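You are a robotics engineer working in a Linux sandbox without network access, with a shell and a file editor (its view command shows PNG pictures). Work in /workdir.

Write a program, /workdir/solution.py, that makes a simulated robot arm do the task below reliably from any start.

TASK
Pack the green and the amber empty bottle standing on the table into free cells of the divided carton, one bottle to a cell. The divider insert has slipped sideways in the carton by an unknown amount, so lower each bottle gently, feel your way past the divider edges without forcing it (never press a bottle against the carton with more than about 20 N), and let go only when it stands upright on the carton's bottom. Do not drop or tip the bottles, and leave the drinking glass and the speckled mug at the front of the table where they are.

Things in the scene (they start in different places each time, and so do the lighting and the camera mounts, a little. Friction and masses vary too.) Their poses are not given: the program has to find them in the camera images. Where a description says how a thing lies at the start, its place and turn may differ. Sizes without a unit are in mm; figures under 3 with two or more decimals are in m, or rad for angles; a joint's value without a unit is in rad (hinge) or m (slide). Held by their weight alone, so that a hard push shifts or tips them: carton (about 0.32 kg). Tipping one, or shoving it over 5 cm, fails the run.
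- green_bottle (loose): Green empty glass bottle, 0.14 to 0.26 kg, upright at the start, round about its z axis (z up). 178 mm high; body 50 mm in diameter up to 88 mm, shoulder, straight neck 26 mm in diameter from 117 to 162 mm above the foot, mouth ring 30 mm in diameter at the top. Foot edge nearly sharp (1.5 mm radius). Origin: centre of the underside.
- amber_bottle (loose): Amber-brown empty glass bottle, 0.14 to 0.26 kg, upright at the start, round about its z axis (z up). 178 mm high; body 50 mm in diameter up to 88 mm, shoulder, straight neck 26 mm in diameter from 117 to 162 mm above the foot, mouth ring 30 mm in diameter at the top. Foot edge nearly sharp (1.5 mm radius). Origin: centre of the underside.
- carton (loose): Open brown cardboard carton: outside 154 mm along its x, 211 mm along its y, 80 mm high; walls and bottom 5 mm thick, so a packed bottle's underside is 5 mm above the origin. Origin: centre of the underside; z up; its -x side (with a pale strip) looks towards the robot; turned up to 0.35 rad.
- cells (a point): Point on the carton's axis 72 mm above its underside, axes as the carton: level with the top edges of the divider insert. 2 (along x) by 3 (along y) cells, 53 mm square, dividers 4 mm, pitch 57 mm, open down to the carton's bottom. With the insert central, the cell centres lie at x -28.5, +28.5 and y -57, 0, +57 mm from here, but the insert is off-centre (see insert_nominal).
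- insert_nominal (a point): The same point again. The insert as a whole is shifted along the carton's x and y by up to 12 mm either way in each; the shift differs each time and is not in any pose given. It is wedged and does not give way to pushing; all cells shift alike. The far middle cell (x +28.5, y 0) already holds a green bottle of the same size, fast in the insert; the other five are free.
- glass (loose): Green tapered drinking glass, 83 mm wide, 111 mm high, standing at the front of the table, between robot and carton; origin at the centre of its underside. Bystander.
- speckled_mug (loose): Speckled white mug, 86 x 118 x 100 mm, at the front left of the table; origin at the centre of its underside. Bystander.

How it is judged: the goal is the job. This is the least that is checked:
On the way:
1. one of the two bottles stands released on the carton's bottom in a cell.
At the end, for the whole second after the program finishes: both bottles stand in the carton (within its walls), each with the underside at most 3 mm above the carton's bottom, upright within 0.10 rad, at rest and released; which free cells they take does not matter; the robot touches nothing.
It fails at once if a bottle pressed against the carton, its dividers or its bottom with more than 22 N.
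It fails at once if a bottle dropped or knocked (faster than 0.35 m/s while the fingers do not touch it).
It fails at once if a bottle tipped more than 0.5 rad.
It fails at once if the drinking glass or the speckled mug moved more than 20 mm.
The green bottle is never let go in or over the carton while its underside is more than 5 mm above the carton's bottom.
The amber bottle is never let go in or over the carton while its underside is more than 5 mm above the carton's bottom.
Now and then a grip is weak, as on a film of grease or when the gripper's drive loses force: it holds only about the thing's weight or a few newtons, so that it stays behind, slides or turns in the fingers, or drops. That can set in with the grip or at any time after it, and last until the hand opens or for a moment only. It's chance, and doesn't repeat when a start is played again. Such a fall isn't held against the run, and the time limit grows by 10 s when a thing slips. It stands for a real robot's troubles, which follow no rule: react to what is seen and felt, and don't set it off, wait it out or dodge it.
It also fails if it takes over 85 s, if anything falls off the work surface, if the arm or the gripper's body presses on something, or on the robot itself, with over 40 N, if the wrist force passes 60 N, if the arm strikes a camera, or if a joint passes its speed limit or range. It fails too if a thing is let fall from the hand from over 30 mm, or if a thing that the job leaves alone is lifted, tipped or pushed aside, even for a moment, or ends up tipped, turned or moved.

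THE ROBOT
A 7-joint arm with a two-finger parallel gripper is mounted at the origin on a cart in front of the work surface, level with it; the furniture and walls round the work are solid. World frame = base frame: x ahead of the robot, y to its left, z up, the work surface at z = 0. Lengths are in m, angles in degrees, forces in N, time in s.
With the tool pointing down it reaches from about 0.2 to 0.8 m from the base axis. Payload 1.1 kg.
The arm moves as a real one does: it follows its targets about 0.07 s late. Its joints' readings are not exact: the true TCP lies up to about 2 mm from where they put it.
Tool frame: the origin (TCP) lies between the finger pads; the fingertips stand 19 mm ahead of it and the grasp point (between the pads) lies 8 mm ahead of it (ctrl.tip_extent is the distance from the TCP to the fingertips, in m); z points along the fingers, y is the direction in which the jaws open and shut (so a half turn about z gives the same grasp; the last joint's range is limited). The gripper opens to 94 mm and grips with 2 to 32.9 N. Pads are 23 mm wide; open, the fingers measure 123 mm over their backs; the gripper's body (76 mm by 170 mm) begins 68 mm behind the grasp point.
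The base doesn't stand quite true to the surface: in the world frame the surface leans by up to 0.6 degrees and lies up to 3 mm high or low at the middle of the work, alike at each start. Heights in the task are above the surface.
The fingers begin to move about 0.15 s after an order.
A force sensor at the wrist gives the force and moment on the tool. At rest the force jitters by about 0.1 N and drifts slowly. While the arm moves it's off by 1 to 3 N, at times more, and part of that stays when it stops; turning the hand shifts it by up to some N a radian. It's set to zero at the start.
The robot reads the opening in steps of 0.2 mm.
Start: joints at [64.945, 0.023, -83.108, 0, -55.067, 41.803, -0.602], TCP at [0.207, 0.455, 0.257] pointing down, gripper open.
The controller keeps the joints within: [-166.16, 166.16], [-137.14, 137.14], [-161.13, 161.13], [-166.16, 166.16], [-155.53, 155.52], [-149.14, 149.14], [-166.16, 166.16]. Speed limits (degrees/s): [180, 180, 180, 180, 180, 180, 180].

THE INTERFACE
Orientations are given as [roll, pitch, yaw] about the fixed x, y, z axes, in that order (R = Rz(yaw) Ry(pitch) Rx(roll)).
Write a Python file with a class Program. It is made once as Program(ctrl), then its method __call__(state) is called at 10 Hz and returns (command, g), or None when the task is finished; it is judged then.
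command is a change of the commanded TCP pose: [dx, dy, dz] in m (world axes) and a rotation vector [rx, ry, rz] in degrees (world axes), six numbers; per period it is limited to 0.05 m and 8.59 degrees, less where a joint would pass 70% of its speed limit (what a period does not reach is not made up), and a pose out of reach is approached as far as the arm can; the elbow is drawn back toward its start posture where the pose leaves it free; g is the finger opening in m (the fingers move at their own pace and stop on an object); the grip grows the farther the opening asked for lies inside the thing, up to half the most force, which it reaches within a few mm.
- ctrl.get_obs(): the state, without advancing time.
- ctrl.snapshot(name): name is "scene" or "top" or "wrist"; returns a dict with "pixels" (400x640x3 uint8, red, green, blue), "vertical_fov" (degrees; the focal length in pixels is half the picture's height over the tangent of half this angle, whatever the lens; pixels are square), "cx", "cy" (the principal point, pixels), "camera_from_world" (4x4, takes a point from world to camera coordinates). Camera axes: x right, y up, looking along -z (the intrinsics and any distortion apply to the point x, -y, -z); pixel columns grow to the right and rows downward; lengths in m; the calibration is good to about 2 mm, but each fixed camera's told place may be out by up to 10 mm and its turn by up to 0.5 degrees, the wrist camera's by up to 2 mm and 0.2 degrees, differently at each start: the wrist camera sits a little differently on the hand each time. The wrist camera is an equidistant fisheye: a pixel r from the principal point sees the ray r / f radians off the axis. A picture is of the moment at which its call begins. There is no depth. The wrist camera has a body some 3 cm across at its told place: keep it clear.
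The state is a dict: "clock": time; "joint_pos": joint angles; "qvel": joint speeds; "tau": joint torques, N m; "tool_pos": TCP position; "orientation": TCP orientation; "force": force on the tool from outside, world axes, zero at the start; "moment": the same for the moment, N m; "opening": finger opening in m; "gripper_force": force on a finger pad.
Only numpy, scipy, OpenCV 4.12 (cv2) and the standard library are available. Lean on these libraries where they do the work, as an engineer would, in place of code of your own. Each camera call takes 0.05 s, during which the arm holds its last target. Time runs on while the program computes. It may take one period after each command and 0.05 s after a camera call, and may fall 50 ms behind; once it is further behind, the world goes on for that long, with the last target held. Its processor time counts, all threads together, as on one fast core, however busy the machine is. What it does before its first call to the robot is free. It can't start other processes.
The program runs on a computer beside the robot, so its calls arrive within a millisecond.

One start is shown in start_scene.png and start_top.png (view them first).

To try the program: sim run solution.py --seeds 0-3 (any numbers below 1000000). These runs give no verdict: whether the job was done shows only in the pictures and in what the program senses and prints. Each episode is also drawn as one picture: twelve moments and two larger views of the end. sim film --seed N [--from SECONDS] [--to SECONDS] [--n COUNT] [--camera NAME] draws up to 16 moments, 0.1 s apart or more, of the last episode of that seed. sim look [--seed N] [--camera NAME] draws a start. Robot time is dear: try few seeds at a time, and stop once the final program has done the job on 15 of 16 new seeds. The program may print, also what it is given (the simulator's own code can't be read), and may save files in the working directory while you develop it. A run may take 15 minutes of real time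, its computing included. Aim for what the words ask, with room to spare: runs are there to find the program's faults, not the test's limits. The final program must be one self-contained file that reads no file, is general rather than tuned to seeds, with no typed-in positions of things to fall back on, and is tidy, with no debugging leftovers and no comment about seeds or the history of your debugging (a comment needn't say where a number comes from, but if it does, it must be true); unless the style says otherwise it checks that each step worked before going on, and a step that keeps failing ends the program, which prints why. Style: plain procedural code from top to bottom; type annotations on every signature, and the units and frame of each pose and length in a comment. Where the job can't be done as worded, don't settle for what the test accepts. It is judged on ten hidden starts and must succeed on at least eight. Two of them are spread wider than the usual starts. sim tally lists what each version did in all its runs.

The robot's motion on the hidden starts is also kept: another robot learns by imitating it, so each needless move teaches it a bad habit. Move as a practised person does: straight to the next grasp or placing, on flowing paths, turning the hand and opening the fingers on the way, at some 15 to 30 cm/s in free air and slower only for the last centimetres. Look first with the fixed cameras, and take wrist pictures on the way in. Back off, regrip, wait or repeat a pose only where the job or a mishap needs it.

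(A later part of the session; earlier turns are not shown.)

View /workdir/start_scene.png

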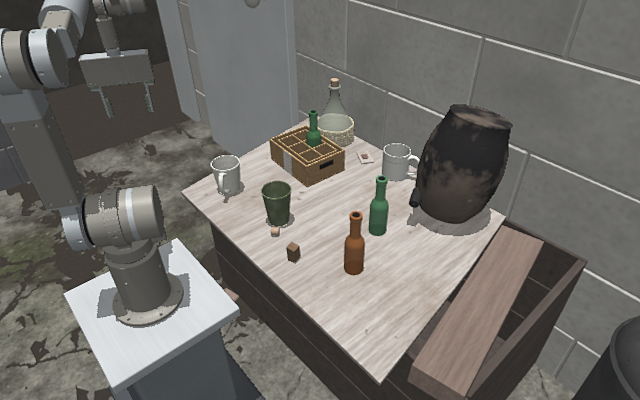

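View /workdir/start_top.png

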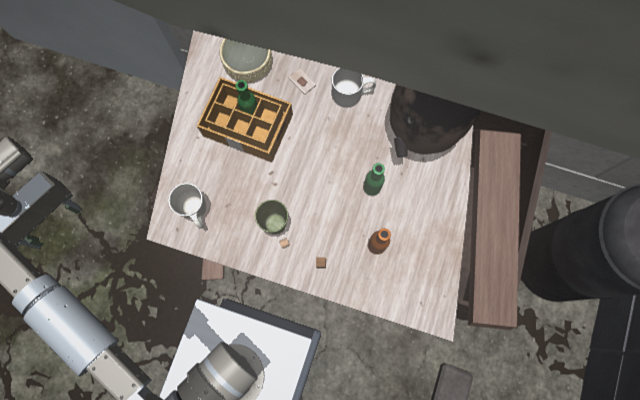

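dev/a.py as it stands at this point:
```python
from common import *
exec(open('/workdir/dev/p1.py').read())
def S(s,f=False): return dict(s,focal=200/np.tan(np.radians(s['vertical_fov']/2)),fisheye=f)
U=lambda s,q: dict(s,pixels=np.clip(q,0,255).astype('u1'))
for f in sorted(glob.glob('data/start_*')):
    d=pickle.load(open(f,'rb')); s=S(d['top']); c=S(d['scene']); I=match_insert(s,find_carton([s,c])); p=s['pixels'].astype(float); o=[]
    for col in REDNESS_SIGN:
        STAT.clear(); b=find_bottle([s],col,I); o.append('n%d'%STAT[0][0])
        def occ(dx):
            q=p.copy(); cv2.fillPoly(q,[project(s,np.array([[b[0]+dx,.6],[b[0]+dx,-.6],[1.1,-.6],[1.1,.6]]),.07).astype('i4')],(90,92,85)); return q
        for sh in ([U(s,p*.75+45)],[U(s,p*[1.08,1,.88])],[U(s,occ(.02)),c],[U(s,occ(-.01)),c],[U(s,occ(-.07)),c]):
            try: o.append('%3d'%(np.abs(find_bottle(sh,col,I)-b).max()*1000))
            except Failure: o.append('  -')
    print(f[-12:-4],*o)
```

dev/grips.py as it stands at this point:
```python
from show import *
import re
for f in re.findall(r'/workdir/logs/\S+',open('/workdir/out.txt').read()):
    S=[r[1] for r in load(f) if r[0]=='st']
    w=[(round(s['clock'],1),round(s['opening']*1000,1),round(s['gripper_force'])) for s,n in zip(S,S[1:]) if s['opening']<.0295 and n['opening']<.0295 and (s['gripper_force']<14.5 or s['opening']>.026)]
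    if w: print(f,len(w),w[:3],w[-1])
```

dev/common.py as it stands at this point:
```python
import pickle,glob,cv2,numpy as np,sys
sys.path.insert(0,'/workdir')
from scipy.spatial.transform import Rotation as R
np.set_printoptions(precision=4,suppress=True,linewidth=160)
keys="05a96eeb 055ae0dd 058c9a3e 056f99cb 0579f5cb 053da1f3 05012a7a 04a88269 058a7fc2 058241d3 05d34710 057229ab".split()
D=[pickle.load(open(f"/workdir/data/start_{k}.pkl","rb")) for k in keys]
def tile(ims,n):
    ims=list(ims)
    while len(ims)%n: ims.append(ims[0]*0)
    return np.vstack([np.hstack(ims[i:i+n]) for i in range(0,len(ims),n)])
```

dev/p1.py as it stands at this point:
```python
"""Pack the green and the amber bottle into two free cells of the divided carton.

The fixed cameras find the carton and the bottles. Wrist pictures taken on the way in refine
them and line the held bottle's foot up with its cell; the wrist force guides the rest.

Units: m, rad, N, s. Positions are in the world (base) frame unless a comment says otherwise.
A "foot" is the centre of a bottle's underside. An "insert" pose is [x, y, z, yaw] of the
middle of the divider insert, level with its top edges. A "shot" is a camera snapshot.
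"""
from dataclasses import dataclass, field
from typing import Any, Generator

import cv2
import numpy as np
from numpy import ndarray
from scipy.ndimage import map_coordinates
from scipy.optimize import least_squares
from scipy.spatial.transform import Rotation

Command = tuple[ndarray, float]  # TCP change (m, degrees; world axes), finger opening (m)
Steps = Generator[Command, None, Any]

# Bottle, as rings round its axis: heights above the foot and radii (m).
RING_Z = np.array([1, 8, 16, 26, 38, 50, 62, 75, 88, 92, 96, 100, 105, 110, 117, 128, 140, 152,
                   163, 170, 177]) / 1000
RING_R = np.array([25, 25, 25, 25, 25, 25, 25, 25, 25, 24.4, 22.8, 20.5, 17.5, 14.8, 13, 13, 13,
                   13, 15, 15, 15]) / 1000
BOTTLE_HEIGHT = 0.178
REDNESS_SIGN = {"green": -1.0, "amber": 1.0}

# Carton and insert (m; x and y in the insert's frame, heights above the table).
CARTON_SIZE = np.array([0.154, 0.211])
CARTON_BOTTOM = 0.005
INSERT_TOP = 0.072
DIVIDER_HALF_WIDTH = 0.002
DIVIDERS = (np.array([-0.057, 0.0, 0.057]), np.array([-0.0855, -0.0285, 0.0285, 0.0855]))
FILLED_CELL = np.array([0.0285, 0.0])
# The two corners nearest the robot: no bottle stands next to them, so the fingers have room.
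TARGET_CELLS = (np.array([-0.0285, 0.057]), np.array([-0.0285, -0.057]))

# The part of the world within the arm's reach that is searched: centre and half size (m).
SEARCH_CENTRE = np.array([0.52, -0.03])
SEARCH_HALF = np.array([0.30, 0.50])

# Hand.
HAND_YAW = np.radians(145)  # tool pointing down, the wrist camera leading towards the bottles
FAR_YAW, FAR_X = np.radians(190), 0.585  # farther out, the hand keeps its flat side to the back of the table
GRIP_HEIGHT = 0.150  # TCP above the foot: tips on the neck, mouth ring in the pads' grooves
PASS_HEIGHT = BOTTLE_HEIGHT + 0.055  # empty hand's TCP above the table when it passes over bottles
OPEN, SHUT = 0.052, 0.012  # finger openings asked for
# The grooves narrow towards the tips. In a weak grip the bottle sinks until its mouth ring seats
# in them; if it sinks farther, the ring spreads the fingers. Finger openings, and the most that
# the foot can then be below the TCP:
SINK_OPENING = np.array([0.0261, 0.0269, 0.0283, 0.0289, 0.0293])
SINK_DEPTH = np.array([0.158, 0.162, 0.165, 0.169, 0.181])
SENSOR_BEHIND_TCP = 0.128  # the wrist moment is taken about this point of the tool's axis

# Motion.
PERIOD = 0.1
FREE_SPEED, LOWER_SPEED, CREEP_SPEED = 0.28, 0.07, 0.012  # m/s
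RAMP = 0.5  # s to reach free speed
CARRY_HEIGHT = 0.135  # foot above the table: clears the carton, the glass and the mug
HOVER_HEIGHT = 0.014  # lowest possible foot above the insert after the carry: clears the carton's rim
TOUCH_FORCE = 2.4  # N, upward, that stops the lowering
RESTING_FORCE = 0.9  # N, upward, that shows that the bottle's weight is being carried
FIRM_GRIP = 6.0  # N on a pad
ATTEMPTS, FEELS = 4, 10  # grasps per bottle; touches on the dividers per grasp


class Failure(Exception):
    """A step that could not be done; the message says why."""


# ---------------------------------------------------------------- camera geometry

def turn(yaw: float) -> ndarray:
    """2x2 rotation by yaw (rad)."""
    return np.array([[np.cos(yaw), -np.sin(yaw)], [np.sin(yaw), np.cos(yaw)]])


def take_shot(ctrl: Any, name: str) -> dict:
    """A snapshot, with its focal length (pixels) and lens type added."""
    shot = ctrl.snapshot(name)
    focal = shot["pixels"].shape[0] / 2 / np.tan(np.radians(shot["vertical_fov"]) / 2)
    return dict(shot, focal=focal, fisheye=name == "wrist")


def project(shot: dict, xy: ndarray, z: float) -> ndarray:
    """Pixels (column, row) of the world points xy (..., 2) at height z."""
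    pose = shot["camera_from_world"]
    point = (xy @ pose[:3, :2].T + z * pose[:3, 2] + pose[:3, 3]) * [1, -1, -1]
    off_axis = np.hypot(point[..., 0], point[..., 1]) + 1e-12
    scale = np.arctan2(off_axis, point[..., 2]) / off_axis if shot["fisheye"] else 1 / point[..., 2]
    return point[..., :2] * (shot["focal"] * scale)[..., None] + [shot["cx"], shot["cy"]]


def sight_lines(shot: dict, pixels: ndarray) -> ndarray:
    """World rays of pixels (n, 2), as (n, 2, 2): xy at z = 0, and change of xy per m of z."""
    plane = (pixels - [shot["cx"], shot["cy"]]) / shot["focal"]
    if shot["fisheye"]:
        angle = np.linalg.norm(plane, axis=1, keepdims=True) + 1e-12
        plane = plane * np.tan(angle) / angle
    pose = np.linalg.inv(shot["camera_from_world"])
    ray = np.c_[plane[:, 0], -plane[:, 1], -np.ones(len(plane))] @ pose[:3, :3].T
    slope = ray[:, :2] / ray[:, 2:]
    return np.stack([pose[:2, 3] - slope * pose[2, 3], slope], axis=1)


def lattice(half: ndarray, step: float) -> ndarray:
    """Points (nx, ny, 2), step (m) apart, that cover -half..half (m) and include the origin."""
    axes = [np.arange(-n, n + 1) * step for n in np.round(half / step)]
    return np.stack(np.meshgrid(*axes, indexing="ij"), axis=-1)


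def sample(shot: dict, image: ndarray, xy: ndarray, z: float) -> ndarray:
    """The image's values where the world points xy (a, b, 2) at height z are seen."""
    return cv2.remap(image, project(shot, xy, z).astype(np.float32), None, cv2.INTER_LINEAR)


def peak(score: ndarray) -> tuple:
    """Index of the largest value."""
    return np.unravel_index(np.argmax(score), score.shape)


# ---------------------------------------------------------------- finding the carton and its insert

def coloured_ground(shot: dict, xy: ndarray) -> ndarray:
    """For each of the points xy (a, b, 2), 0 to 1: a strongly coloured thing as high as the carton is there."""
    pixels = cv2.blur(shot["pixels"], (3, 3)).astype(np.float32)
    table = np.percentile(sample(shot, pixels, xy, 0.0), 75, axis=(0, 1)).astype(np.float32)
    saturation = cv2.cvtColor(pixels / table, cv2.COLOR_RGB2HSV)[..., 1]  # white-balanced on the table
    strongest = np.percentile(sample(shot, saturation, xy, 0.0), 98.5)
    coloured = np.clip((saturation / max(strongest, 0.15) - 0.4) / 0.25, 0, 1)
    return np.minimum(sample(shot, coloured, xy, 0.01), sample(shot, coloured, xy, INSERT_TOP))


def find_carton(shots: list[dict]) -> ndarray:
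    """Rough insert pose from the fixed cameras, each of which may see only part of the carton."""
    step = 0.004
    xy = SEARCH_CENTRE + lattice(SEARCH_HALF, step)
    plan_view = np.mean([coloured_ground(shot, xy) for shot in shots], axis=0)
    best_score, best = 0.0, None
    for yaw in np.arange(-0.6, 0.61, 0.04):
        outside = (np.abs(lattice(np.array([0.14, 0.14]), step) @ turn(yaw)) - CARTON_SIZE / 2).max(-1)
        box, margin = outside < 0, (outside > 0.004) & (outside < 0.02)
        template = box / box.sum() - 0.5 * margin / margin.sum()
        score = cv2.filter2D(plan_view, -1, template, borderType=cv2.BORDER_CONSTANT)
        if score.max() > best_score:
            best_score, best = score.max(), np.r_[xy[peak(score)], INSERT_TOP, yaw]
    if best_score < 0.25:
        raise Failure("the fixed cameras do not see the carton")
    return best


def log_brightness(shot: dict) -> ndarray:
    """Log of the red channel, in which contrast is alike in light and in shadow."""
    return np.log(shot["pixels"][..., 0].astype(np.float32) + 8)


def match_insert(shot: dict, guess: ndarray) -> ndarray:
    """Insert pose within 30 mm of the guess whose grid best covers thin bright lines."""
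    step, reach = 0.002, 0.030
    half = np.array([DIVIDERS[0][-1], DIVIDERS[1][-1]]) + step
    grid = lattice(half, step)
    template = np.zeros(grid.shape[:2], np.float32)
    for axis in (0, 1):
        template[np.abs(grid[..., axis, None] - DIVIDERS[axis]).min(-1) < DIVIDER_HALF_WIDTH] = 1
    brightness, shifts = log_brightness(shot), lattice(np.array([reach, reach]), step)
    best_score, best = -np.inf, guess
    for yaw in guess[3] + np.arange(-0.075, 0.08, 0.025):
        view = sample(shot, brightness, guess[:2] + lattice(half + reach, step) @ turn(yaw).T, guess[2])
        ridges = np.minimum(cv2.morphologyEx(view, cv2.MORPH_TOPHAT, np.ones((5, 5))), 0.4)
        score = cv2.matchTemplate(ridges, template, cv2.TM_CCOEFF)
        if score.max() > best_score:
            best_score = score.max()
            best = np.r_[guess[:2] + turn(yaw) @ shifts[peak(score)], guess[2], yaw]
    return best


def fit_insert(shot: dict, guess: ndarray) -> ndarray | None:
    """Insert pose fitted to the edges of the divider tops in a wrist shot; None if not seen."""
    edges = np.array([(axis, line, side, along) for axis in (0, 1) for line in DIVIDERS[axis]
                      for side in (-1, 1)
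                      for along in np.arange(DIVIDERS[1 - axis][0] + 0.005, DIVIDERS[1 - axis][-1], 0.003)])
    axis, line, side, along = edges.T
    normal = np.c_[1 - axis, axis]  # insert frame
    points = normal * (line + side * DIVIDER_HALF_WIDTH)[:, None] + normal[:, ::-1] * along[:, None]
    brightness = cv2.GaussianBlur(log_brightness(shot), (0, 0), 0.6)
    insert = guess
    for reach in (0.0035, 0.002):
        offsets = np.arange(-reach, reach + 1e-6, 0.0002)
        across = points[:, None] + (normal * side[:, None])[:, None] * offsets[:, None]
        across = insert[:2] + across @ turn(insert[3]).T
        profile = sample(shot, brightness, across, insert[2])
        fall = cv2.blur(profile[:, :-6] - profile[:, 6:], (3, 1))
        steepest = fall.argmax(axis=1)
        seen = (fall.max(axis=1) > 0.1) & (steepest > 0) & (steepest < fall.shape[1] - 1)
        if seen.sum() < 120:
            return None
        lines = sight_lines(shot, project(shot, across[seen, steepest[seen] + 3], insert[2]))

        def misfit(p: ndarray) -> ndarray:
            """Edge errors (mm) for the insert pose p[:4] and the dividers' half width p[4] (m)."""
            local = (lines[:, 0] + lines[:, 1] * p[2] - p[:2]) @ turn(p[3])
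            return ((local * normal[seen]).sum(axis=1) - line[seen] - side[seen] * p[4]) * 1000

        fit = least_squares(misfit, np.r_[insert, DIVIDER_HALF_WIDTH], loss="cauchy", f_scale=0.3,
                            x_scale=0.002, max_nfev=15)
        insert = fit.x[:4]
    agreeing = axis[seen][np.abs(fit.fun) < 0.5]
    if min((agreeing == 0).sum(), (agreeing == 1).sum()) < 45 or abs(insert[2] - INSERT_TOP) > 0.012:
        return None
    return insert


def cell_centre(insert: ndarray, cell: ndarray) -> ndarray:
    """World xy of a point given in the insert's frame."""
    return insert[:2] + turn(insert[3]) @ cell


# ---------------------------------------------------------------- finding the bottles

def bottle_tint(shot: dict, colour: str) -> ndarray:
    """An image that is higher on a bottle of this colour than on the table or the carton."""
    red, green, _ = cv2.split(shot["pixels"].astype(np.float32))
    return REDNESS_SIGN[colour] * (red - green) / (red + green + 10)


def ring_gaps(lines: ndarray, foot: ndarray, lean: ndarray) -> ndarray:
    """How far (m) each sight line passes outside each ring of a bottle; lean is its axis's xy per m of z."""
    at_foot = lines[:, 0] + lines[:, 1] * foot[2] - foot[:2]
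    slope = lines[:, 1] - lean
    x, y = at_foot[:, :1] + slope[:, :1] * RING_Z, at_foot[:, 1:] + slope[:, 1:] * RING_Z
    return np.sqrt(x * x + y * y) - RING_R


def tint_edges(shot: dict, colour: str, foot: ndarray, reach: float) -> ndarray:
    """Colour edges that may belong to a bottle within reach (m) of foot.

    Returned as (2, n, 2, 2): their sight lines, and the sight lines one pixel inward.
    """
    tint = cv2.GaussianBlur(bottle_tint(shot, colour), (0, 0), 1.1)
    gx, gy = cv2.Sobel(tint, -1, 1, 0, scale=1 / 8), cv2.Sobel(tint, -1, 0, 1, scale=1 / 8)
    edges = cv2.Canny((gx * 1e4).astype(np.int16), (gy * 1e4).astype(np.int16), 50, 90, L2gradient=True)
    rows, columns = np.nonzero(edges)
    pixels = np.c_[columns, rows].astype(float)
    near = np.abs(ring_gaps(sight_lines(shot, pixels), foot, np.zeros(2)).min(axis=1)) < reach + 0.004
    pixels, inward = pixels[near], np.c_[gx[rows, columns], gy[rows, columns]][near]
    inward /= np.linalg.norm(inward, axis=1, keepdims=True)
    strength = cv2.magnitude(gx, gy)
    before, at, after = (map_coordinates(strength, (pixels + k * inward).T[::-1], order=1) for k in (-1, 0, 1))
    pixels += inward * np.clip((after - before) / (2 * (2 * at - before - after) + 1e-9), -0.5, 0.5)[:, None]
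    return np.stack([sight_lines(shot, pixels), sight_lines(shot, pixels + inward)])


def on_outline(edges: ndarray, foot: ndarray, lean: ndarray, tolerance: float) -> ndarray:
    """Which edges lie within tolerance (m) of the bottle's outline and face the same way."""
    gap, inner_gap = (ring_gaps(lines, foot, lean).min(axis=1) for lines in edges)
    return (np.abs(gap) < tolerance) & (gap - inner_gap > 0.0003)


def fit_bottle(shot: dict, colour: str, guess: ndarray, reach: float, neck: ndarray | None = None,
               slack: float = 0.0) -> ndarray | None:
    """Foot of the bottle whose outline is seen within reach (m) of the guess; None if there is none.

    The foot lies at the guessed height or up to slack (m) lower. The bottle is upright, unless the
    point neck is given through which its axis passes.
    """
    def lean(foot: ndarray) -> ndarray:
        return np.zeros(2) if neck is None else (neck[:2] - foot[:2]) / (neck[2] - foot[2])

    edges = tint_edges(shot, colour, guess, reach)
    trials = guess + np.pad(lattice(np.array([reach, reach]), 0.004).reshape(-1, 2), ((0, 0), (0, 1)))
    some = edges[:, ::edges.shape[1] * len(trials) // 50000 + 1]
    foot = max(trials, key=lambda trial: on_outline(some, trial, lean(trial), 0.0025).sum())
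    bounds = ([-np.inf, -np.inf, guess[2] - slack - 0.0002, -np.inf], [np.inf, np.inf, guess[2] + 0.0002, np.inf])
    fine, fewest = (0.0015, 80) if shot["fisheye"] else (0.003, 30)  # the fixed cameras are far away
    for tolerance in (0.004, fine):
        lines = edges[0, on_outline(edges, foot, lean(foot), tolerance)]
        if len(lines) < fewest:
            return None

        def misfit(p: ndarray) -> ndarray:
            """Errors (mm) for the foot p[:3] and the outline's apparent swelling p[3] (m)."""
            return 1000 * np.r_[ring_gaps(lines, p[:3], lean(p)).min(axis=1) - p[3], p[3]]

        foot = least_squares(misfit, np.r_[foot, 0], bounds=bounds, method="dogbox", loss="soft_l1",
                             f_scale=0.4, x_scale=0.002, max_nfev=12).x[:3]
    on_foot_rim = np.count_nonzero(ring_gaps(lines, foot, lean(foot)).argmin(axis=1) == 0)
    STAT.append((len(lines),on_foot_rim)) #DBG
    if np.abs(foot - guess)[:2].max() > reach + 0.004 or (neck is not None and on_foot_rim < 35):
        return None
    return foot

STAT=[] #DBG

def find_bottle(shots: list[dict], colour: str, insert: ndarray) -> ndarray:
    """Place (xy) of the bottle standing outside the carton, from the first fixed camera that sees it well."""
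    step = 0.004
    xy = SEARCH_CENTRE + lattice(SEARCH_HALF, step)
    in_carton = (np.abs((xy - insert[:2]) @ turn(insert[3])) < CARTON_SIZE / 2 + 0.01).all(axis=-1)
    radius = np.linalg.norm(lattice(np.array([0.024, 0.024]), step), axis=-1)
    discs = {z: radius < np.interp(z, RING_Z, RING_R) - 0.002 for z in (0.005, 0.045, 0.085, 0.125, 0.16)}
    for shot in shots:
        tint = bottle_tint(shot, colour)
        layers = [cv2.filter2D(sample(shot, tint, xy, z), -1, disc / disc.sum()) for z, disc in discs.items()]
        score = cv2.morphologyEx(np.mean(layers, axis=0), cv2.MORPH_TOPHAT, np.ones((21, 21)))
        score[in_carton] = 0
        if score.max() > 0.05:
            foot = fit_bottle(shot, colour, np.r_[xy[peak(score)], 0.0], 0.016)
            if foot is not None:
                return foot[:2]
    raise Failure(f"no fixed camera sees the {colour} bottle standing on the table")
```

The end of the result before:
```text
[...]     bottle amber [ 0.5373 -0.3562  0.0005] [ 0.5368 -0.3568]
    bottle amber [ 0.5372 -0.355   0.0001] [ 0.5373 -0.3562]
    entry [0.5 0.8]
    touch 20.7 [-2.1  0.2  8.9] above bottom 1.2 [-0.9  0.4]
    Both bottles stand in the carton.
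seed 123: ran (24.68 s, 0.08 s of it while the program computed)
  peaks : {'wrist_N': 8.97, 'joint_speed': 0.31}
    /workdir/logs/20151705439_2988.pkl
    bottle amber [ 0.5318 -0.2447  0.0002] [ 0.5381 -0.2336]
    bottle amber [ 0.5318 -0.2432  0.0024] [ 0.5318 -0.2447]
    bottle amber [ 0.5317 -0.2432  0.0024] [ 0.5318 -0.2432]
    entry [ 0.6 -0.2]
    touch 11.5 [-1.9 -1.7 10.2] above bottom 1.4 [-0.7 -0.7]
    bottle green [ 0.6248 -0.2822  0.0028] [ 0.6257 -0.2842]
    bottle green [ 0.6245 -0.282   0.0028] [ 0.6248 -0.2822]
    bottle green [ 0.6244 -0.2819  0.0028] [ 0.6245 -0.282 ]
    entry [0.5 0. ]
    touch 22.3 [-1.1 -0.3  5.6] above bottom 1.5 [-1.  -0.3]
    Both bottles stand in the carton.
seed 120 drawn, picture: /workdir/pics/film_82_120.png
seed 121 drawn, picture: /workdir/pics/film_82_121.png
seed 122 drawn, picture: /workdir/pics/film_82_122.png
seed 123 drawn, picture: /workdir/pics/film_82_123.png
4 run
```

```bash
cd /workdir; python3 - <<'E'
import re
s=open('dev/p1.py').read()
i=s.index('    for shot in shots:\n        tint = bottle_tint')
s=s[:i]+'''    candidates = []
    for shot, trust in zip(shots, (1.0, 0.6)):
        tint = bottle_tint(shot, colour)
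        layers = [cv2.filter2D(sample(shot, tint, xy, z), -1, disc / disc.sum()) for z, disc in discs.items()]
        score = cv2.morphologyEx(np.mean(layers, axis=0), cv2.MORPH_TOPHAT, np.ones((21, 21)))
        score[in_carton] = 0
        candidates.append((trust * score.max(), xy[peak(score)], shot))
    for score, place, shot in sorted(candidates, key=lambda candidate: -candidate[0]):
        foot = fit_bottle(shot, colour, np.r_[place, 0.0], 0.016) if score > 0.04 else None
        if foot is not None:
            return foot[:2]
    raise Failure(f"no fixed camera sees the {colour} bottle standing on the table")
'''
s=s.replace('from the first fixed camera that sees it well.','from the top shot or else the scene shot.')
open('dev/p1.py','w').write(s)
s+=open('dev/p2.py').read()
s='\n'.join(l for l in s.split('\n') if '#DBG' not in l)
s=re.sub(r'\n{4,}','\n\n\n',s)
open('solution.py','w').write(s)
E
python3 dev/a.py | awk '{a+=($3>3||$4>3||$9>3||$10>3); for(i=5;i<=13;i++) if(i!=8&&i!=9&&i!=10&&($i=="-"||$i>32)) b++} END{print "changed:",a,"bad under occlusion:",b,"of",NR*6}'; sim film --seed 123 --from 14.6 --to 16.4 --n 4; cat solution.py; awk 'length>120' solution.py
```

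View /workdir/pics/film_82_123.png

```text
changed: 0 bad under occlusion: 17 of 216
picture: /workdir/pics/part_1_123.png
"""Pack the green and the amber bottle into two free cells of the divided carton.

The fixed cameras find the carton and the bottles. Wrist pictures taken on the way in refine
them and line the held bottle's foot up with its cell; the wrist force guides the rest.

Units: m, rad, N, s. Positions are in the world (base) frame unless a comment says otherwise.
A "foot" is the centre of a bottle's underside. An "insert" pose is [x, y, z, yaw] of the
middle of the divider insert, level with its top edges. A "shot" is a camera snapshot.
"""
from dataclasses import dataclass, field
from typing import Any, Generator

import cv2
import numpy as np
from numpy import ndarray
from scipy.ndimage import map_coordinates
from scipy.optimize import least_squares
from scipy.spatial.transform import Rotation

Command = tuple[ndarray, float]  # TCP change (m, degrees; world axes), finger opening (m)
Steps = Generator[Command, None, Any]

# Bottle, as rings round its axis: heights above the foot and radii (m).
RING_Z = np.array([1, 8, 16, 26, 38, 50, 62, 75, 88, 92, 96, 100, 105, 110, 117, 128, 140, 152,
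                   163, 170, 177]) / 1000
RING_R = np.array([25, 25, 25, 25, 25, 25, 25, 25, 25, 24.4, 22.8, 20.5, 17.5, 14.8, 13, 13, 13,
                   13, 15, 15, 15]) / 1000
BOTTLE_HEIGHT = 0.178
REDNESS_SIGN = {"green": -1.0, "amber": 1.0}

# Carton and insert (m; x and y in the insert's frame, heights above the table).
CARTON_SIZE = np.array([0.154, 0.211])
CARTON_BOTTOM = 0.005
INSERT_TOP = 0.072
DIVIDER_HALF_WIDTH = 0.002
DIVIDERS = (np.array([-0.057, 0.0, 0.057]), np.array([-0.0855, -0.0285, 0.0285, 0.0855]))
FILLED_CELL = np.array([0.0285, 0.0])
# The two corners nearest the robot: no bottle stands next to them, so the fingers have room.
TARGET_CELLS = (np.array([-0.0285, 0.057]), np.array([-0.0285, -0.057]))

# The part of the world within the arm's reach that is searched: centre and half size (m).
SEARCH_CENTRE = np.array([0.52, -0.03])
SEARCH_HALF = np.array([0.30, 0.50])

# Hand.
HAND_YAW = np.radians(145)  # tool pointing down, the wrist camera leading towards the bottles
FAR_YAW, FAR_X = np.radians(190), 0.585  # farther out, the hand keeps its flat side to the back of the table
GRIP_HEIGHT = 0.150  # TCP above the foot: tips on the neck, mouth ring in the pads' grooves
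PASS_HEIGHT = BOTTLE_HEIGHT + 0.055  # empty hand's TCP above the table when it passes over bottles
OPEN, SHUT = 0.052, 0.012  # finger openings asked for
# The grooves narrow towards the tips. In a weak grip the bottle sinks until its mouth ring seats
# in them; if it sinks farther, the ring spreads the fingers. Finger openings, and the most that
# the foot can then be below the TCP:
SINK_OPENING = np.array([0.0261, 0.0269, 0.0283, 0.0289, 0.0293])
SINK_DEPTH = np.array([0.158, 0.162, 0.165, 0.169, 0.181])
SENSOR_BEHIND_TCP = 0.128  # the wrist moment is taken about this point of the tool's axis

# Motion.
PERIOD = 0.1
FREE_SPEED, LOWER_SPEED, CREEP_SPEED = 0.28, 0.07, 0.012  # m/s
RAMP = 0.5  # s to reach free speed
CARRY_HEIGHT = 0.135  # foot above the table: clears the carton, the glass and the mug
HOVER_HEIGHT = 0.014  # lowest possible foot above the insert after the carry: clears the carton's rim
TOUCH_FORCE = 2.4  # N, upward, that stops the lowering
RESTING_FORCE = 0.9  # N, upward, that shows that the bottle's weight is being carried
FIRM_GRIP = 6.0  # N on a pad
ATTEMPTS, FEELS = 4, 10  # grasps per bottle; touches on the dividers per grasp


class Failure(Exception):
    """A step that could not be done; the message says why."""


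# ---------------------------------------------------------------- camera geometry

def turn(yaw: float) -> ndarray:
    """2x2 rotation by yaw (rad)."""
    return np.array([[np.cos(yaw), -np.sin(yaw)], [np.sin(yaw), np.cos(yaw)]])


def take_shot(ctrl: Any, name: str) -> dict:
    """A snapshot, with its focal length (pixels) and lens type added."""
    shot = ctrl.snapshot(name)
    focal = shot["pixels"].shape[0] / 2 / np.tan(np.radians(shot["vertical_fov"]) / 2)
    return dict(shot, focal=focal, fisheye=name == "wrist")


def project(shot: dict, xy: ndarray, z: float) -> ndarray:
    """Pixels (column, row) of the world points xy (..., 2) at height z."""
    pose = shot["camera_from_world"]
    point = (xy @ pose[:3, :2].T + z * pose[:3, 2] + pose[:3, 3]) * [1, -1, -1]
    off_axis = np.hypot(point[..., 0], point[..., 1]) + 1e-12
    scale = np.arctan2(off_axis, point[..., 2]) / off_axis if shot["fisheye"] else 1 / point[..., 2]
    return point[..., :2] * (shot["focal"] * scale)[..., None] + [shot["cx"], shot["cy"]]


def sight_lines(shot: dict, pixels: ndarray) -> ndarray:
    """World rays of pixels (n, 2), as (n, 2, 2): xy at z = 0, and change of xy per m of z."""
    plane = (pixels - [shot["cx"], shot["cy"]]) / shot["focal"]
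    if shot["fisheye"]:
        angle = np.linalg.norm(plane, axis=1, keepdims=True) + 1e-12
        plane = plane * np.tan(angle) / angle
    pose = np.linalg.inv(shot["camera_from_world"])
    ray = np.c_[plane[:, 0], -plane[:, 1], -np.ones(len(plane))] @ pose[:3, :3].T
    slope = ray[:, :2] / ray[:, 2:]
    return np.stack([pose[:2, 3] - slope * pose[2, 3], slope], axis=1)


def lattice(half: ndarray, step: float) -> ndarray:
    """Points (nx, ny, 2), step (m) apart, that cover -half..half (m) and include the origin."""
    axes = [np.arange(-n, n + 1) * step for n in np.round(half / step)]
    return np.stack(np.meshgrid(*axes, indexing="ij"), axis=-1)


def sample(shot: dict, image: ndarray, xy: ndarray, z: float) -> ndarray:
    """The image's values where the world points xy (a, b, 2) at height z are seen."""
    return cv2.remap(image, project(shot, xy, z).astype(np.float32), None, cv2.INTER_LINEAR)


def peak(score: ndarray) -> tuple:
    """Index of the largest value."""
    return np.unravel_index(np.argmax(score), score.shape)


# ---------------------------------------------------------------- finding the carton and its insert

def coloured_ground(shot: dict, xy: ndarray) -> ndarray:
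    """For each of the points xy (a, b, 2), 0 to 1: a strongly coloured thing as high as the carton is there."""
    pixels = cv2.blur(shot["pixels"], (3, 3)).astype(np.float32)
    table = np.percentile(sample(shot, pixels, xy, 0.0), 75, axis=(0, 1)).astype(np.float32)
    saturation = cv2.cvtColor(pixels / table, cv2.COLOR_RGB2HSV)[..., 1]  # white-balanced on the table
    strongest = np.percentile(sample(shot, saturation, xy, 0.0), 98.5)
    coloured = np.clip((saturation / max(strongest, 0.15) - 0.4) / 0.25, 0, 1)
    return np.minimum(sample(shot, coloured, xy, 0.01), sample(shot, coloured, xy, INSERT_TOP))


def find_carton(shots: list[dict]) -> ndarray:
    """Rough insert pose from the fixed cameras, each of which may see only part of the carton."""
    step = 0.004
    xy = SEARCH_CENTRE + lattice(SEARCH_HALF, step)
    plan_view = np.mean([coloured_ground(shot, xy) for shot in shots], axis=0)
    best_score, best = 0.0, None
    for yaw in np.arange(-0.6, 0.61, 0.04):
        outside = (np.abs(lattice(np.array([0.14, 0.14]), step) @ turn(yaw)) - CARTON_SIZE / 2).max(-1)
        box, margin = outside < 0, (outside > 0.004) & (outside < 0.02)
        template = box / box.sum() - 0.5 * margin / margin.sum()
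        score = cv2.filter2D(plan_view, -1, template, borderType=cv2.BORDER_CONSTANT)
        if score.max() > best_score:
            best_score, best = score.max(), np.r_[xy[peak(score)], INSERT_TOP, yaw]
    if best_score < 0.25:
        raise Failure("the fixed cameras do not see the carton")
    return best


def log_brightness(shot: dict) -> ndarray:
    """Log of the red channel, in which contrast is alike in light and in shadow."""
    return np.log(shot["pixels"][..., 0].astype(np.float32) + 8)


def match_insert(shot: dict, guess: ndarray) -> ndarray:
    """Insert pose within 30 mm of the guess whose grid best covers thin bright lines."""
    step, reach = 0.002, 0.030
    half = np.array([DIVIDERS[0][-1], DIVIDERS[1][-1]]) + step
    grid = lattice(half, step)
    template = np.zeros(grid.shape[:2], np.float32)
    for axis in (0, 1):
        template[np.abs(grid[..., axis, None] - DIVIDERS[axis]).min(-1) < DIVIDER_HALF_WIDTH] = 1
    brightness, shifts = log_brightness(shot), lattice(np.array([reach, reach]), step)
    best_score, best = -np.inf, guess
    for yaw in guess[3] + np.arange(-0.075, 0.08, 0.025):
        view = sample(shot, brightness, guess[:2] + lattice(half + reach, step) @ turn(yaw).T, guess[2])
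        ridges = np.minimum(cv2.morphologyEx(view, cv2.MORPH_TOPHAT, np.ones((5, 5))), 0.4)
        score = cv2.matchTemplate(ridges, template, cv2.TM_CCOEFF)
        if score.max() > best_score:
            best_score = score.max()
            best = np.r_[guess[:2] + turn(yaw) @ shifts[peak(score)], guess[2], yaw]
    return best


def fit_insert(shot: dict, guess: ndarray) -> ndarray | None:
    """Insert pose fitted to the edges of the divider tops in a wrist shot; None if not seen."""
    edges = np.array([(axis, line, side, along) for axis in (0, 1) for line in DIVIDERS[axis]
                      for side in (-1, 1)
                      for along in np.arange(DIVIDERS[1 - axis][0] + 0.005, DIVIDERS[1 - axis][-1], 0.003)])
    axis, line, side, along = edges.T
    normal = np.c_[1 - axis, axis]  # insert frame
    points = normal * (line + side * DIVIDER_HALF_WIDTH)[:, None] + normal[:, ::-1] * along[:, None]
    brightness = cv2.GaussianBlur(log_brightness(shot), (0, 0), 0.6)
    insert = guess
    for reach in (0.0035, 0.002):
        offsets = np.arange(-reach, reach + 1e-6, 0.0002)
        across = points[:, None] + (normal * side[:, None])[:, None] * offsets[:, None]
        across = insert[:2] + across @ turn(insert[3]).T
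        profile = sample(shot, brightness, across, insert[2])
        fall = cv2.blur(profile[:, :-6] - profile[:, 6:], (3, 1))
        steepest = fall.argmax(axis=1)
        seen = (fall.max(axis=1) > 0.1) & (steepest > 0) & (steepest < fall.shape[1] - 1)
        if seen.sum() < 120:
            return None
        lines = sight_lines(shot, project(shot, across[seen, steepest[seen] + 3], insert[2]))

        def misfit(p: ndarray) -> ndarray:
            """Edge errors (mm) for the insert pose p[:4] and the dividers' half width p[4] (m)."""
            local = (lines[:, 0] + lines[:, 1] * p[2] - p[:2]) @ turn(p[3])
            return ((local * normal[seen]).sum(axis=1) - line[seen] - side[seen] * p[4]) * 1000

        fit = least_squares(misfit, np.r_[insert, DIVIDER_HALF_WIDTH], loss="cauchy", f_scale=0.3,
                            x_scale=0.002, max_nfev=15)
        insert = fit.x[:4]
    agreeing = axis[seen][np.abs(fit.fun) < 0.5]
    if min((agreeing == 0).sum(), (agreeing == 1).sum()) < 45 or abs(insert[2] - INSERT_TOP) > 0.012:
        return None
    return insert


def cell_centre(insert: ndarray, cell: ndarray) -> ndarray:
    """World xy of a point given in the insert's frame."""
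    return insert[:2] + turn(insert[3]) @ cell


# ---------------------------------------------------------------- finding the bottles

def bottle_tint(shot: dict, colour: str) -> ndarray:
    """An image that is higher on a bottle of this colour than on the table or the carton."""
    red, green, _ = cv2.split(shot["pixels"].astype(np.float32))
    return REDNESS_SIGN[colour] * (red - green) / (red + green + 10)


def ring_gaps(lines: ndarray, foot: ndarray, lean: ndarray) -> ndarray:
    """How far (m) each sight line passes outside each ring of a bottle; lean is its axis's xy per m of z."""
    at_foot = lines[:, 0] + lines[:, 1] * foot[2] - foot[:2]
    slope = lines[:, 1] - lean
    x, y = at_foot[:, :1] + slope[:, :1] * RING_Z, at_foot[:, 1:] + slope[:, 1:] * RING_Z
    return np.sqrt(x * x + y * y) - RING_R


def tint_edges(shot: dict, colour: str, foot: ndarray, reach: float) -> ndarray:
    """Colour edges that may belong to a bottle within reach (m) of foot.

    Returned as (2, n, 2, 2): their sight lines, and the sight lines one pixel inward.
    """
    tint = cv2.GaussianBlur(bottle_tint(shot, colour), (0, 0), 1.1)
    gx, gy = cv2.Sobel(tint, -1, 1, 0, scale=1 / 8), cv2.Sobel(tint, -1, 0, 1, scale=1 / 8)
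    edges = cv2.Canny((gx * 1e4).astype(np.int16), (gy * 1e4).astype(np.int16), 50, 90, L2gradient=True)
    rows, columns = np.nonzero(edges)
    pixels = np.c_[columns, rows].astype(float)
    near = np.abs(ring_gaps(sight_lines(shot, pixels), foot, np.zeros(2)).min(axis=1)) < reach + 0.004
    pixels, inward = pixels[near], np.c_[gx[rows, columns], gy[rows, columns]][near]
    inward /= np.linalg.norm(inward, axis=1, keepdims=True)
    strength = cv2.magnitude(gx, gy)
    before, at, after = (map_coordinates(strength, (pixels + k * inward).T[::-1], order=1) for k in (-1, 0, 1))
    pixels += inward * np.clip((after - before) / (2 * (2 * at - before - after) + 1e-9), -0.5, 0.5)[:, None]
    return np.stack([sight_lines(shot, pixels), sight_lines(shot, pixels + inward)])


def on_outline(edges: ndarray, foot: ndarray, lean: ndarray, tolerance: float) -> ndarray:
    """Which edges lie within tolerance (m) of the bottle's outline and face the same way."""
    gap, inner_gap = (ring_gaps(lines, foot, lean).min(axis=1) for lines in edges)
    return (np.abs(gap) < tolerance) & (gap - inner_gap > 0.0003)


def fit_bottle(shot: dict, colour: str, guess: ndarray, reach: float, neck: ndarray | None = None,
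               slack: float = 0.0) -> ndarray | None:
    """Foot of the bottle whose outline is seen within reach (m) of the guess; None if there is none.

    The foot lies at the guessed height or up to slack (m) lower. The bottle is upright, unless the
    point neck is given through which its axis passes.
    """
    def lean(foot: ndarray) -> ndarray:
        return np.zeros(2) if neck is None else (neck[:2] - foot[:2]) / (neck[2] - foot[2])

    edges = tint_edges(shot, colour, guess, reach)
    trials = guess + np.pad(lattice(np.array([reach, reach]), 0.004).reshape(-1, 2), ((0, 0), (0, 1)))
    some = edges[:, ::edges.shape[1] * len(trials) // 50000 + 1]
    foot = max(trials, key=lambda trial: on_outline(some, trial, lean(trial), 0.0025).sum())
    bounds = ([-np.inf, -np.inf, guess[2] - slack - 0.0002, -np.inf], [np.inf, np.inf, guess[2] + 0.0002, np.inf])
    fine, fewest = (0.0015, 80) if shot["fisheye"] else (0.003, 30)  # the fixed cameras are far away
    for tolerance in (0.004, fine):
        lines = edges[0, on_outline(edges, foot, lean(foot), tolerance)]
        if len(lines) < fewest:
            return None

        def misfit(p: ndarray) -> ndarray:
            """Errors (mm) for the foot p[:3] and the outline's apparent swelling p[3] (m)."""
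            return 1000 * np.r_[ring_gaps(lines, p[:3], lean(p)).min(axis=1) - p[3], p[3]]

        foot = least_squares(misfit, np.r_[foot, 0], bounds=bounds, method="dogbox", loss="soft_l1",
< truncated lines 290-443 >
...r]
        scene.loose = {other: xy + error for other, xy in scene.loose.items()}
        if not scene.insert_seen:
            scene.insert = scene.insert + np.r_[error, 0, 0]
    scene.loose[colour], scene.bottle_seen = foot[:2], True
    return True


def choose_yaw(scene: Scene, colour: str) -> float:
    """The hand yaw nearest the usual one at which the open fingers miss the other bottles."""
    def room(yaw: float) -> float:
        offsets = (np.array(other_bottles(scene, colour)) - scene.loose[colour]) @ turn(yaw)  # hand's axes
        gaps = np.maximum(np.abs(offsets) - [0.012, OPEN / 2 + 0.025], 0)
        return min(0.035, np.linalg.norm(gaps, axis=1).min())

    usual = HAND_YAW if scene.loose[colour][0] < FAR_X else FAR_YAW
    return max(usual + np.radians([0, 15, -15, 30, -30, 45]), key=room)


def reach_neck(robot: Robot, scene: Scene, colour: str) -> Steps:
    """Bring the open fingers round the bottle's neck, looking on the way.

    Returns False, without going down, if the bottle is not seen.
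    """
    robot.opening = OPEN
    across = np.r_[scene.loose[colour] - robot.position[:2], 0]
    rise = table_height(scene) + PASS_HEIGHT - robot.position[2] if np.linalg.norm(across) > 0.015 else 0.0
    facing = Rotation.from_euler("xyz", [np.pi, 0, choose_yaw(scene, colour)])
    swing = (facing * robot.rotation.inv()).as_rotvec()
    shares = pace(max(np.linalg.norm(across), 0.25 * np.linalg.norm(swing)))
    shift(robot, up(rise), periods=2 if rise > 0 else len(shares))
    blend(robot, np.outer(shares, np.r_[across, swing]), len(robot.plan) - 2 if rise > 0.02 else 0)

    seen = False
    for distance in (0.13, 0.04, 0.001):  # pictures taken at speed may be blurred: the last one counts
        while np.linalg.norm(to_go(robot)[:2]) > distance:
            yield from step(robot)
        shot = take_shot(robot.ctrl, "wrist")
        found = sight_standing(scene, shot, colour, 0.012 if seen else 0.028)
        if not scene.insert_seen:
            sight_insert(scene, shot)
        neck = np.r_[scene.loose[colour], table_height(scene) + GRIP_HEIGHT]
        if seen:
            aim_at(robot, neck)
        elif found:
            above = np.r_[neck[:2], robot.position[2] + to_go(robot)[2]]
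            aim_at(robot, above)
            shift(robot, neck - above, len(robot.plan) - 2)
            seen = True
        yield from step(robot)
    yield from finish(robot)
    return seen


def close_fingers(robot: Robot, scene: Scene, colour: str) -> Steps:
    """Grip the neck; returns the grip, or None unless it is firm, with the mouth ring in the grooves."""
    robot.opening = SHUT
    for _ in range(8):
        before = robot.state["opening"]
        yield from step(robot)
        opening = robot.state["opening"]
        on_neck = 0.023 < opening < SINK_OPENING[0] and abs(opening - before) < 0.0005
        if on_neck and robot.state["gripper_force"] > FIRM_GRIP:
            return Grip(colour, np.array([0, 0, robot.state["tool_pos"][2] - table_height(scene)]), SINK_DEPTH[0])
    return None


def open_fingers(robot: Robot) -> Steps:
    """Let go, and wait until the fingers are clear of the mouth ring."""
    robot.opening = OPEN
    for _ in range(15):
        yield from step(robot)
        if robot.state["opening"] > 0.036:
            return
    raise Failure("the fingers do not open")


# ---------------------------------------------------------------- carrying it

def held_foot(robot: Robot, grip: Grip) -> ndarray:
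    """Where the held bottle's foot is now, if it has not sunk."""
    return robot.state["tool_pos"] + measured_rotation(robot.state).apply(grip.foot)


def slack_of(grip: Grip) -> float:
    """How far (m) the held bottle may have sunk."""
    return max(0.002, grip.deepest - grip.foot[2])


def feel_grip(robot: Robot, grip: Grip) -> float:
    """Follow the bottle's sliding by the finger opening; returns how far (m) it may newly have sunk."""
    if robot.state["opening"] < 0.022:
        raise Dropped
    sunk = max(0.0, np.interp(robot.state["opening"], SINK_OPENING, SINK_DEPTH) - grip.deepest)
    grip.deepest += sunk
    return sunk


def sight_held(robot: Robot, scene: Scene, grip: Grip) -> None:
    """Measure the held foot and the insert in one wrist picture, so that the camera's errors cancel."""
    shot = take_shot(robot.ctrl, "wrist")
    table = table_height(scene)
    sight_insert(scene, shot)
    grip.foot[2] -= table_height(scene) - table  # the foot stood on the table when it was gripped
    tcp = robot.state["tool_pos"]
    foot = fit_bottle(shot, grip.colour, held_foot(robot, grip), 0.012, tcp, slack_of(grip))
    if foot is not None:
        grip.foot[:2] = measured_rotation(robot.state).inv().apply(foot - tcp)[:2]


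def hover(robot: Robot, scene: Scene, grip: Grip, cell: ndarray) -> ndarray:
    """The TCP position that holds the foot just above a cell (insert frame)."""
    xy = cell_centre(scene.insert, cell) - robot.rotation.apply(grip.foot)[:2]
    return np.r_[xy, scene.insert[2] + HOVER_HEIGHT + grip.deepest]


def route(start: ndarray, end: ndarray, bottles: list[ndarray]) -> ndarray | None:
    """The shortest arc (n, 2) from start to end (xy) that keeps a held bottle off the others (xy)."""
    s = np.linspace(0, 1, 60)[:, None]
    bends = (start + end) / 2 + lattice(np.array([0.24, 0.24]), 0.02).reshape(-1, 1, 2)
    arcs = (1 - s) ** 2 * start + 2 * s * (1 - s) * bends + s ** 2 * end
    clear = arcs[..., 0].max(axis=1) < max(start[0], end[0]) + 0.01  # never towards the back of the table
    for xy in bottles:
        wanted = min(0.065, np.linalg.norm(start - xy) - 0.002, np.linalg.norm(end - xy) - 0.002)
        clear &= np.linalg.norm(arcs - xy, axis=-1).min(axis=1) > wanted
    lengths = np.linalg.norm(np.diff(arcs, axis=1), axis=-1).sum(axis=1)
    return arcs[clear][lengths[clear].argmin()] if clear.any() else None


def plan_carry(robot: Robot, goal: ndarray, bottles: list[ndarray]) -> None:
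    """Plan one flowing move of the TCP: up, round the other bottles (xy) or else over them, down to goal."""
    start = robot.position
    arc, lift = route(start[:2], goal[:2], bottles), CARRY_HEIGHT
    if arc is None:
        arc, lift = np.array([start[:2], goal[:2]]), BOTTLE_HEIGHT + 0.04
    along = np.r_[0, np.linalg.norm(np.diff(arc, axis=0), axis=1).cumsum()]
    stations = np.r_[0, pace(along[-1]).cumsum()] * along[-1]
    points = np.stack([np.interp(stations, along, coordinate) for coordinate in arc.T], axis=1)
    shift(robot, up(lift))
    blend(robot, np.pad(np.diff(points, axis=0), ((0, 0), (0, 4))), len(robot.plan) - 4)
    shift(robot, up(goal[2] - start[2] - lift), len(robot.plan) - 3)


def carry(robot: Robot, scene: Scene, grip: Grip, cell: ndarray) -> Steps:
    """Carry the bottle to just above its cell, looking on the way.

    Returns False, with the move halted, if the grip gives way while the bottle is being lifted.
    """
    start = robot.position
    plan_carry(robot, hover(robot, scene, grip, cell), other_bottles(scene, grip.colour))
    for distance in (0.19, 0.04, 0.008):
        while np.linalg.norm(to_go(robot)) > distance or held_foot(robot, grip)[2] < scene.insert[2]:
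            sunk = feel_grip(robot, grip)
            failing = robot.state["gripper_force"] < FIRM_GRIP or robot.state["opening"] > SINK_OPENING[2]
            if failing and np.linalg.norm(robot.position[:2] - start[:2]) < 0.002:
                halt(robot)
                return False
            if sunk:
                shift(robot, up(sunk))
            yield from step(robot)
        sight_held(robot, scene, grip)
        aim_at(robot, hover(robot, scene, grip, cell))
        yield from step(robot)
    if not scene.insert_seen:
        raise Failure("the wrist camera does not find the carton's dividers")
    return True


# ---------------------------------------------------------------- lowering it

def lower(robot: Robot, grip: Grip, levels: list[float]) -> Steps:
    """Lower the bottle, creeping wherever its foot may meet one of the levels (z, highest first).

    Stops on a touch or just below the last level, and returns the change of the wrist's
    [force, moment] since the bottle hung free, measured at rest.
    """
    robot.plan[:, 2] = 0
    speed, hanging = 0.0, robot.loads[-5:]
    while True:
        feel_grip(robot, grip)
        free_load = np.median(hanging[-12:], axis=0)
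        force = (np.array(robot.loads[-3:]) - free_load)[:, :3]
        # Rubbing along a divider also pushes upward, but in step with a sideways force.
        support = force[:, 2] - np.minimum(0.6 * np.hypot(force[:, 0], force[:, 1]), 2.0)
        height = robot.position[2] - grip.foot[2]
        near_end, at_end = height < levels[-1] + slack_of(grip) + 0.004, height < levels[-1] - 0.006
        # In a slippery grip a caught bottle slides up, and pushes back with little more than its weight.
        sliding_up = support.min() > RESTING_FORCE and not near_end
        if at_end or sliding_up or support[-1] > TOUCH_FORCE:
            yield from step(robot, 2)
            touch = np.mean(robot.loads[-2:], axis=0) - free_load
            if at_end or touch[2] > RESTING_FORCE * (2 if near_end else 1):
                return touch
            speed = 0.0
        level = next((z for z in levels if height > z - 0.004), levels[-1])
        clear = height - level - slack_of(grip) - 0.001
        if clear > 0:
            hanging.append(robot.loads[-1])
        most = min(speed + 0.03, LOWER_SPEED) if support[-2:].min() < RESTING_FORCE else 0.0
        speed = max(CREEP_SPEED, min(0.5 * clear / PERIOD, most))
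        blend(robot, np.r_[up(-speed * PERIOD), 0, 0, 0][None])
        yield from step(robot)


def way_off_divider(touch: ndarray, grip: Grip) -> ndarray:
    """Unit xy direction away from what the foot's rim has caught on, from the touch's [force, moment]."""
    moment = touch[3:] - np.cross(up(-grip.foot[2] - SENSOR_BEHIND_TCP), touch[:3])  # about the foot
    away = np.array([moment[1], -moment[0]]) / RING_R[0] + touch[:2]
    return away / (np.linalg.norm(away) + 1e-9)


def lower_into_cell(robot: Robot, scene: Scene, grip: Grip, cell: ndarray) -> Steps:
    """Feel the bottle past the dividers until it stands on the carton's bottom."""
    nudge = np.zeros(3)
    for _ in range(FEELS):
        top, bottom = scene.insert[2], table_height(scene) + CARTON_BOTTOM
        touch = yield from lower(robot, grip, [top, bottom])
        height = held_foot(robot, grip)[2]
        if height < bottom + slack_of(grip) + 0.007:
            if touch[2] < RESTING_FORCE:
                raise Failure(f"the {grip.colour} bottle meets no bottom in its cell")
            return
        grip.foot[2] -= np.clip(top - height, 0, 0.004)  # it may have been pushed up in the fingers
        nudge[:2] += 0.0015 * way_off_divider(touch, grip)
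        # Rise to the hover again: the joints stick, and follow a shorter move poorly.
        shift(robot, up(hover(robot, scene, grip, cell)[2] - robot.position[2]))
        yield from finish(robot)
        yield from step(robot)
        sight_held(robot, scene, grip)
        aim_at(robot, hover(robot, scene, grip, cell) + nudge)
        yield from step(robot, 3)
    raise Failure(f"the {grip.colour} bottle keeps catching on the dividers")


# ---------------------------------------------------------------- the job

def find_again(robot: Robot, scene: Scene, colour: str) -> ndarray:
    """Place (xy) of a bottle that is lost: below the hand, or else wherever a fixed camera sees it."""
    below = np.r_[robot.position[:2], table_height(scene)]
    foot = fit_bottle(take_shot(robot.ctrl, "wrist"), colour, below, 0.028)
    if foot is not None:
        return foot[:2]
    return find_bottle([take_shot(robot.ctrl, camera) for camera in ("top", "scene")], colour, scene.insert)


def withdraw(robot: Robot, scene: Scene) -> Steps:
    """Raise the open hand until it is clear of the bottles."""
    rise = table_height(scene) + PASS_HEIGHT - robot.position[2] - to_go(robot)[2]
    shift(robot, up(max(rise, 0.0)))
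    yield from finish(robot)


def pack_bottle(robot: Robot, scene: Scene, colour: str, cell: ndarray) -> Steps:
    """Stand a loose bottle in the cell (insert frame) and let go; grip again after a mishap."""
    for _ in range(ATTEMPTS):
        if not (yield from reach_neck(robot, scene, colour)):
            yield from withdraw(robot, scene)
            scene.loose[colour] = find_again(robot, scene, colour)
            continue
        grip = yield from close_fingers(robot, scene, colour)
        try:
            if grip is not None:
                if (yield from carry(robot, scene, grip, cell)):
                    yield from lower_into_cell(robot, scene, grip, cell)
                    yield from open_fingers(robot)
                    return
                yield from finish(robot)
                yield from lower(robot, grip, [table_height(scene)])
            print(f"The grip on the {colour} bottle is poor; gripping again.")
            yield from open_fingers(robot)
        except Dropped:
            print(f"The {colour} bottle slipped out of the fingers.")
            halt(robot)
            yield from open_fingers(robot)
            yield from withdraw(robot, scene)
            scene.loose[colour] = find_again(robot, scene, colour)
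            if np.linalg.norm(scene.loose[colour] - cell_centre(scene.insert, cell)) < 0.008:
                return
    raise Failure(f"the {colour} bottle could not be gripped and carried in {ATTEMPTS} attempts")


def survey(ctrl: Any) -> Scene:
    """Find the carton and both bottles with the fixed cameras."""
    shots = [take_shot(ctrl, camera) for camera in ("top", "scene")]
    insert = match_insert(shots[0], find_carton(shots))
    return Scene(insert, {colour: find_bottle(shots, colour, insert) for colour in REDNESS_SIGN}, [FILLED_CELL])


def pack_bottles(robot: Robot) -> Steps:
    """The whole job: the bottle nearer the carton goes first, into the farther cell."""
    scene = survey(robot.ctrl)
    order = sorted(scene.loose, key=lambda colour: np.linalg.norm(scene.loose[colour] - scene.insert[:2]))
    for colour, cell in zip(order, TARGET_CELLS):
        yield from pack_bottle(robot, scene, colour, cell)
        del scene.loose[colour]
        scene.filled.append(cell)
    yield from withdraw(robot, scene)
    print("Both bottles stand in the carton.")


class Program:
    """Sends one command of the job per call."""

    def __init__(self, ctrl: Any) -> None:
        state = ctrl.get_obs()
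        self.robot = Robot(ctrl, state, np.array(state["tool_pos"]), measured_rotation(state), OPEN)
        self.job = pack_bottles(self.robot)

    def __call__(self, state: dict) -> Command | None:
        self.robot.state = state
        try:
            return next(self.job, None)
        except Failure as failure:
            print(f"Stopped: {failure}.")
            return None
```

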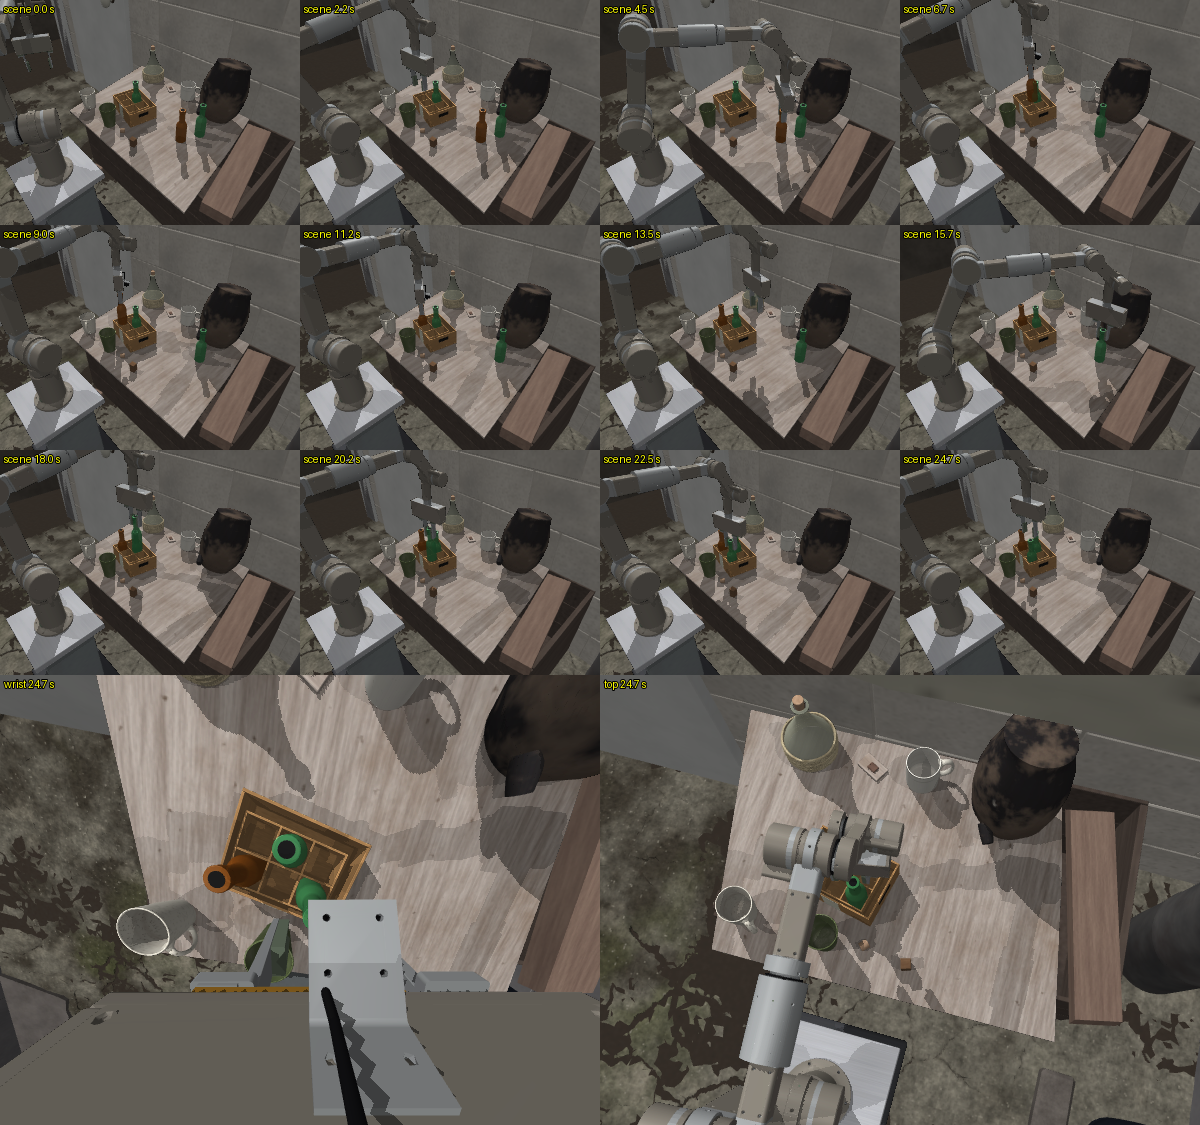

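```bash
cd /workdir; cat dev/p1.py dev/p2.py dev/wrap.py dev/off.py > dev/run.py; echo "SHUT=0.0254; FIRM_GRIP=0.3; SINK_OPENING[0]=.0265" >> dev/run.py; sim run dev/run.py --seeds 8,11 >out.txt; grep -v -e printed -e '^    insert' -e '  foot \[' -e 'bottle [a-z]* \[' out.txt | sed 's/(forces.*limit)//' | cut -c1-170; python3 dev/grips.py
cd dev; python3 -c "
from common import *
from solution import *
s=dict(D[0]['wrist'],focal=349,fisheye=True); s['pixels']=s['pixels']*0+100
print(fit_bottle(s,'green',np.array([.2,.45,0]),.028), fit_insert(s,match_insert(s,np.array([.2,.45,.072,0]))))"
```

```text
seed 8: ran (26.84 s, 0.19 s of it while the program computed)
  peaks : {'wrist_N': 6.44, 'joint_speed': 0.24}
    OFF [-4.1361 -1.7728  0.      0.    ]
    /workdir/logs/20365269442_3123.pkl
    entry [ 0.5 -0.1]
    touch 8.9 [ 0.  -0.1  5.5] above bottom 66.0 [0.9 0.4]
    entry [0.3 1. ]
    touch 13.7 [-0.3 -0.9  5.7] above bottom 2.0 [ 0.3 -1. ]
    entry [0.4 0.5]
    touch 24.4 [-0.3 -1.1  7.4] above bottom 1.1 [ 0.8 -0.7]
    Both bottles stand in the carton.
seed 11: ran (25.06 s, 0.26 s of it while the program computed)
  peaks : {'wrist_N': 7.68, 'joint_speed': 0.27}
    OFF [-4.2676 -1.4275  0.      0.    ]
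    /workdir/logs/20365272797_3125.pkl
    entry [ 0.5 -0. ]
    touch 11.6 [-2.  -1.1  6.7] above bottom 1.0 [0.8 0.6]
    bottle green None [ 0.5249 -0.4141]
    entry [ 0.4 -0.1]
    touch 22.7 [-0.2  0.7  7.8] above bottom 1.7 [0.8 0.7]
    Both bottles stand in the carton.
seed 8 drawn, picture: /workdir/pics/film_84_8.png
seed 11 drawn, picture: /workdir/pics/film_84_11.png
2 run
/workdir/logs/20365269442_3123.pkl 156 [(4.4, 26.1, 0), (4.5, 25.7, 12), (4.6, 25.7, 12)] (24.4, 25.7, 12)
/workdir/logs/20365272797_3125.pkl 3 [(4.7, 26.1, 6), (16.0, 26.1, 3), (16.1, 25.7, 14)] (16.1, 25.7, 14)
None None
```

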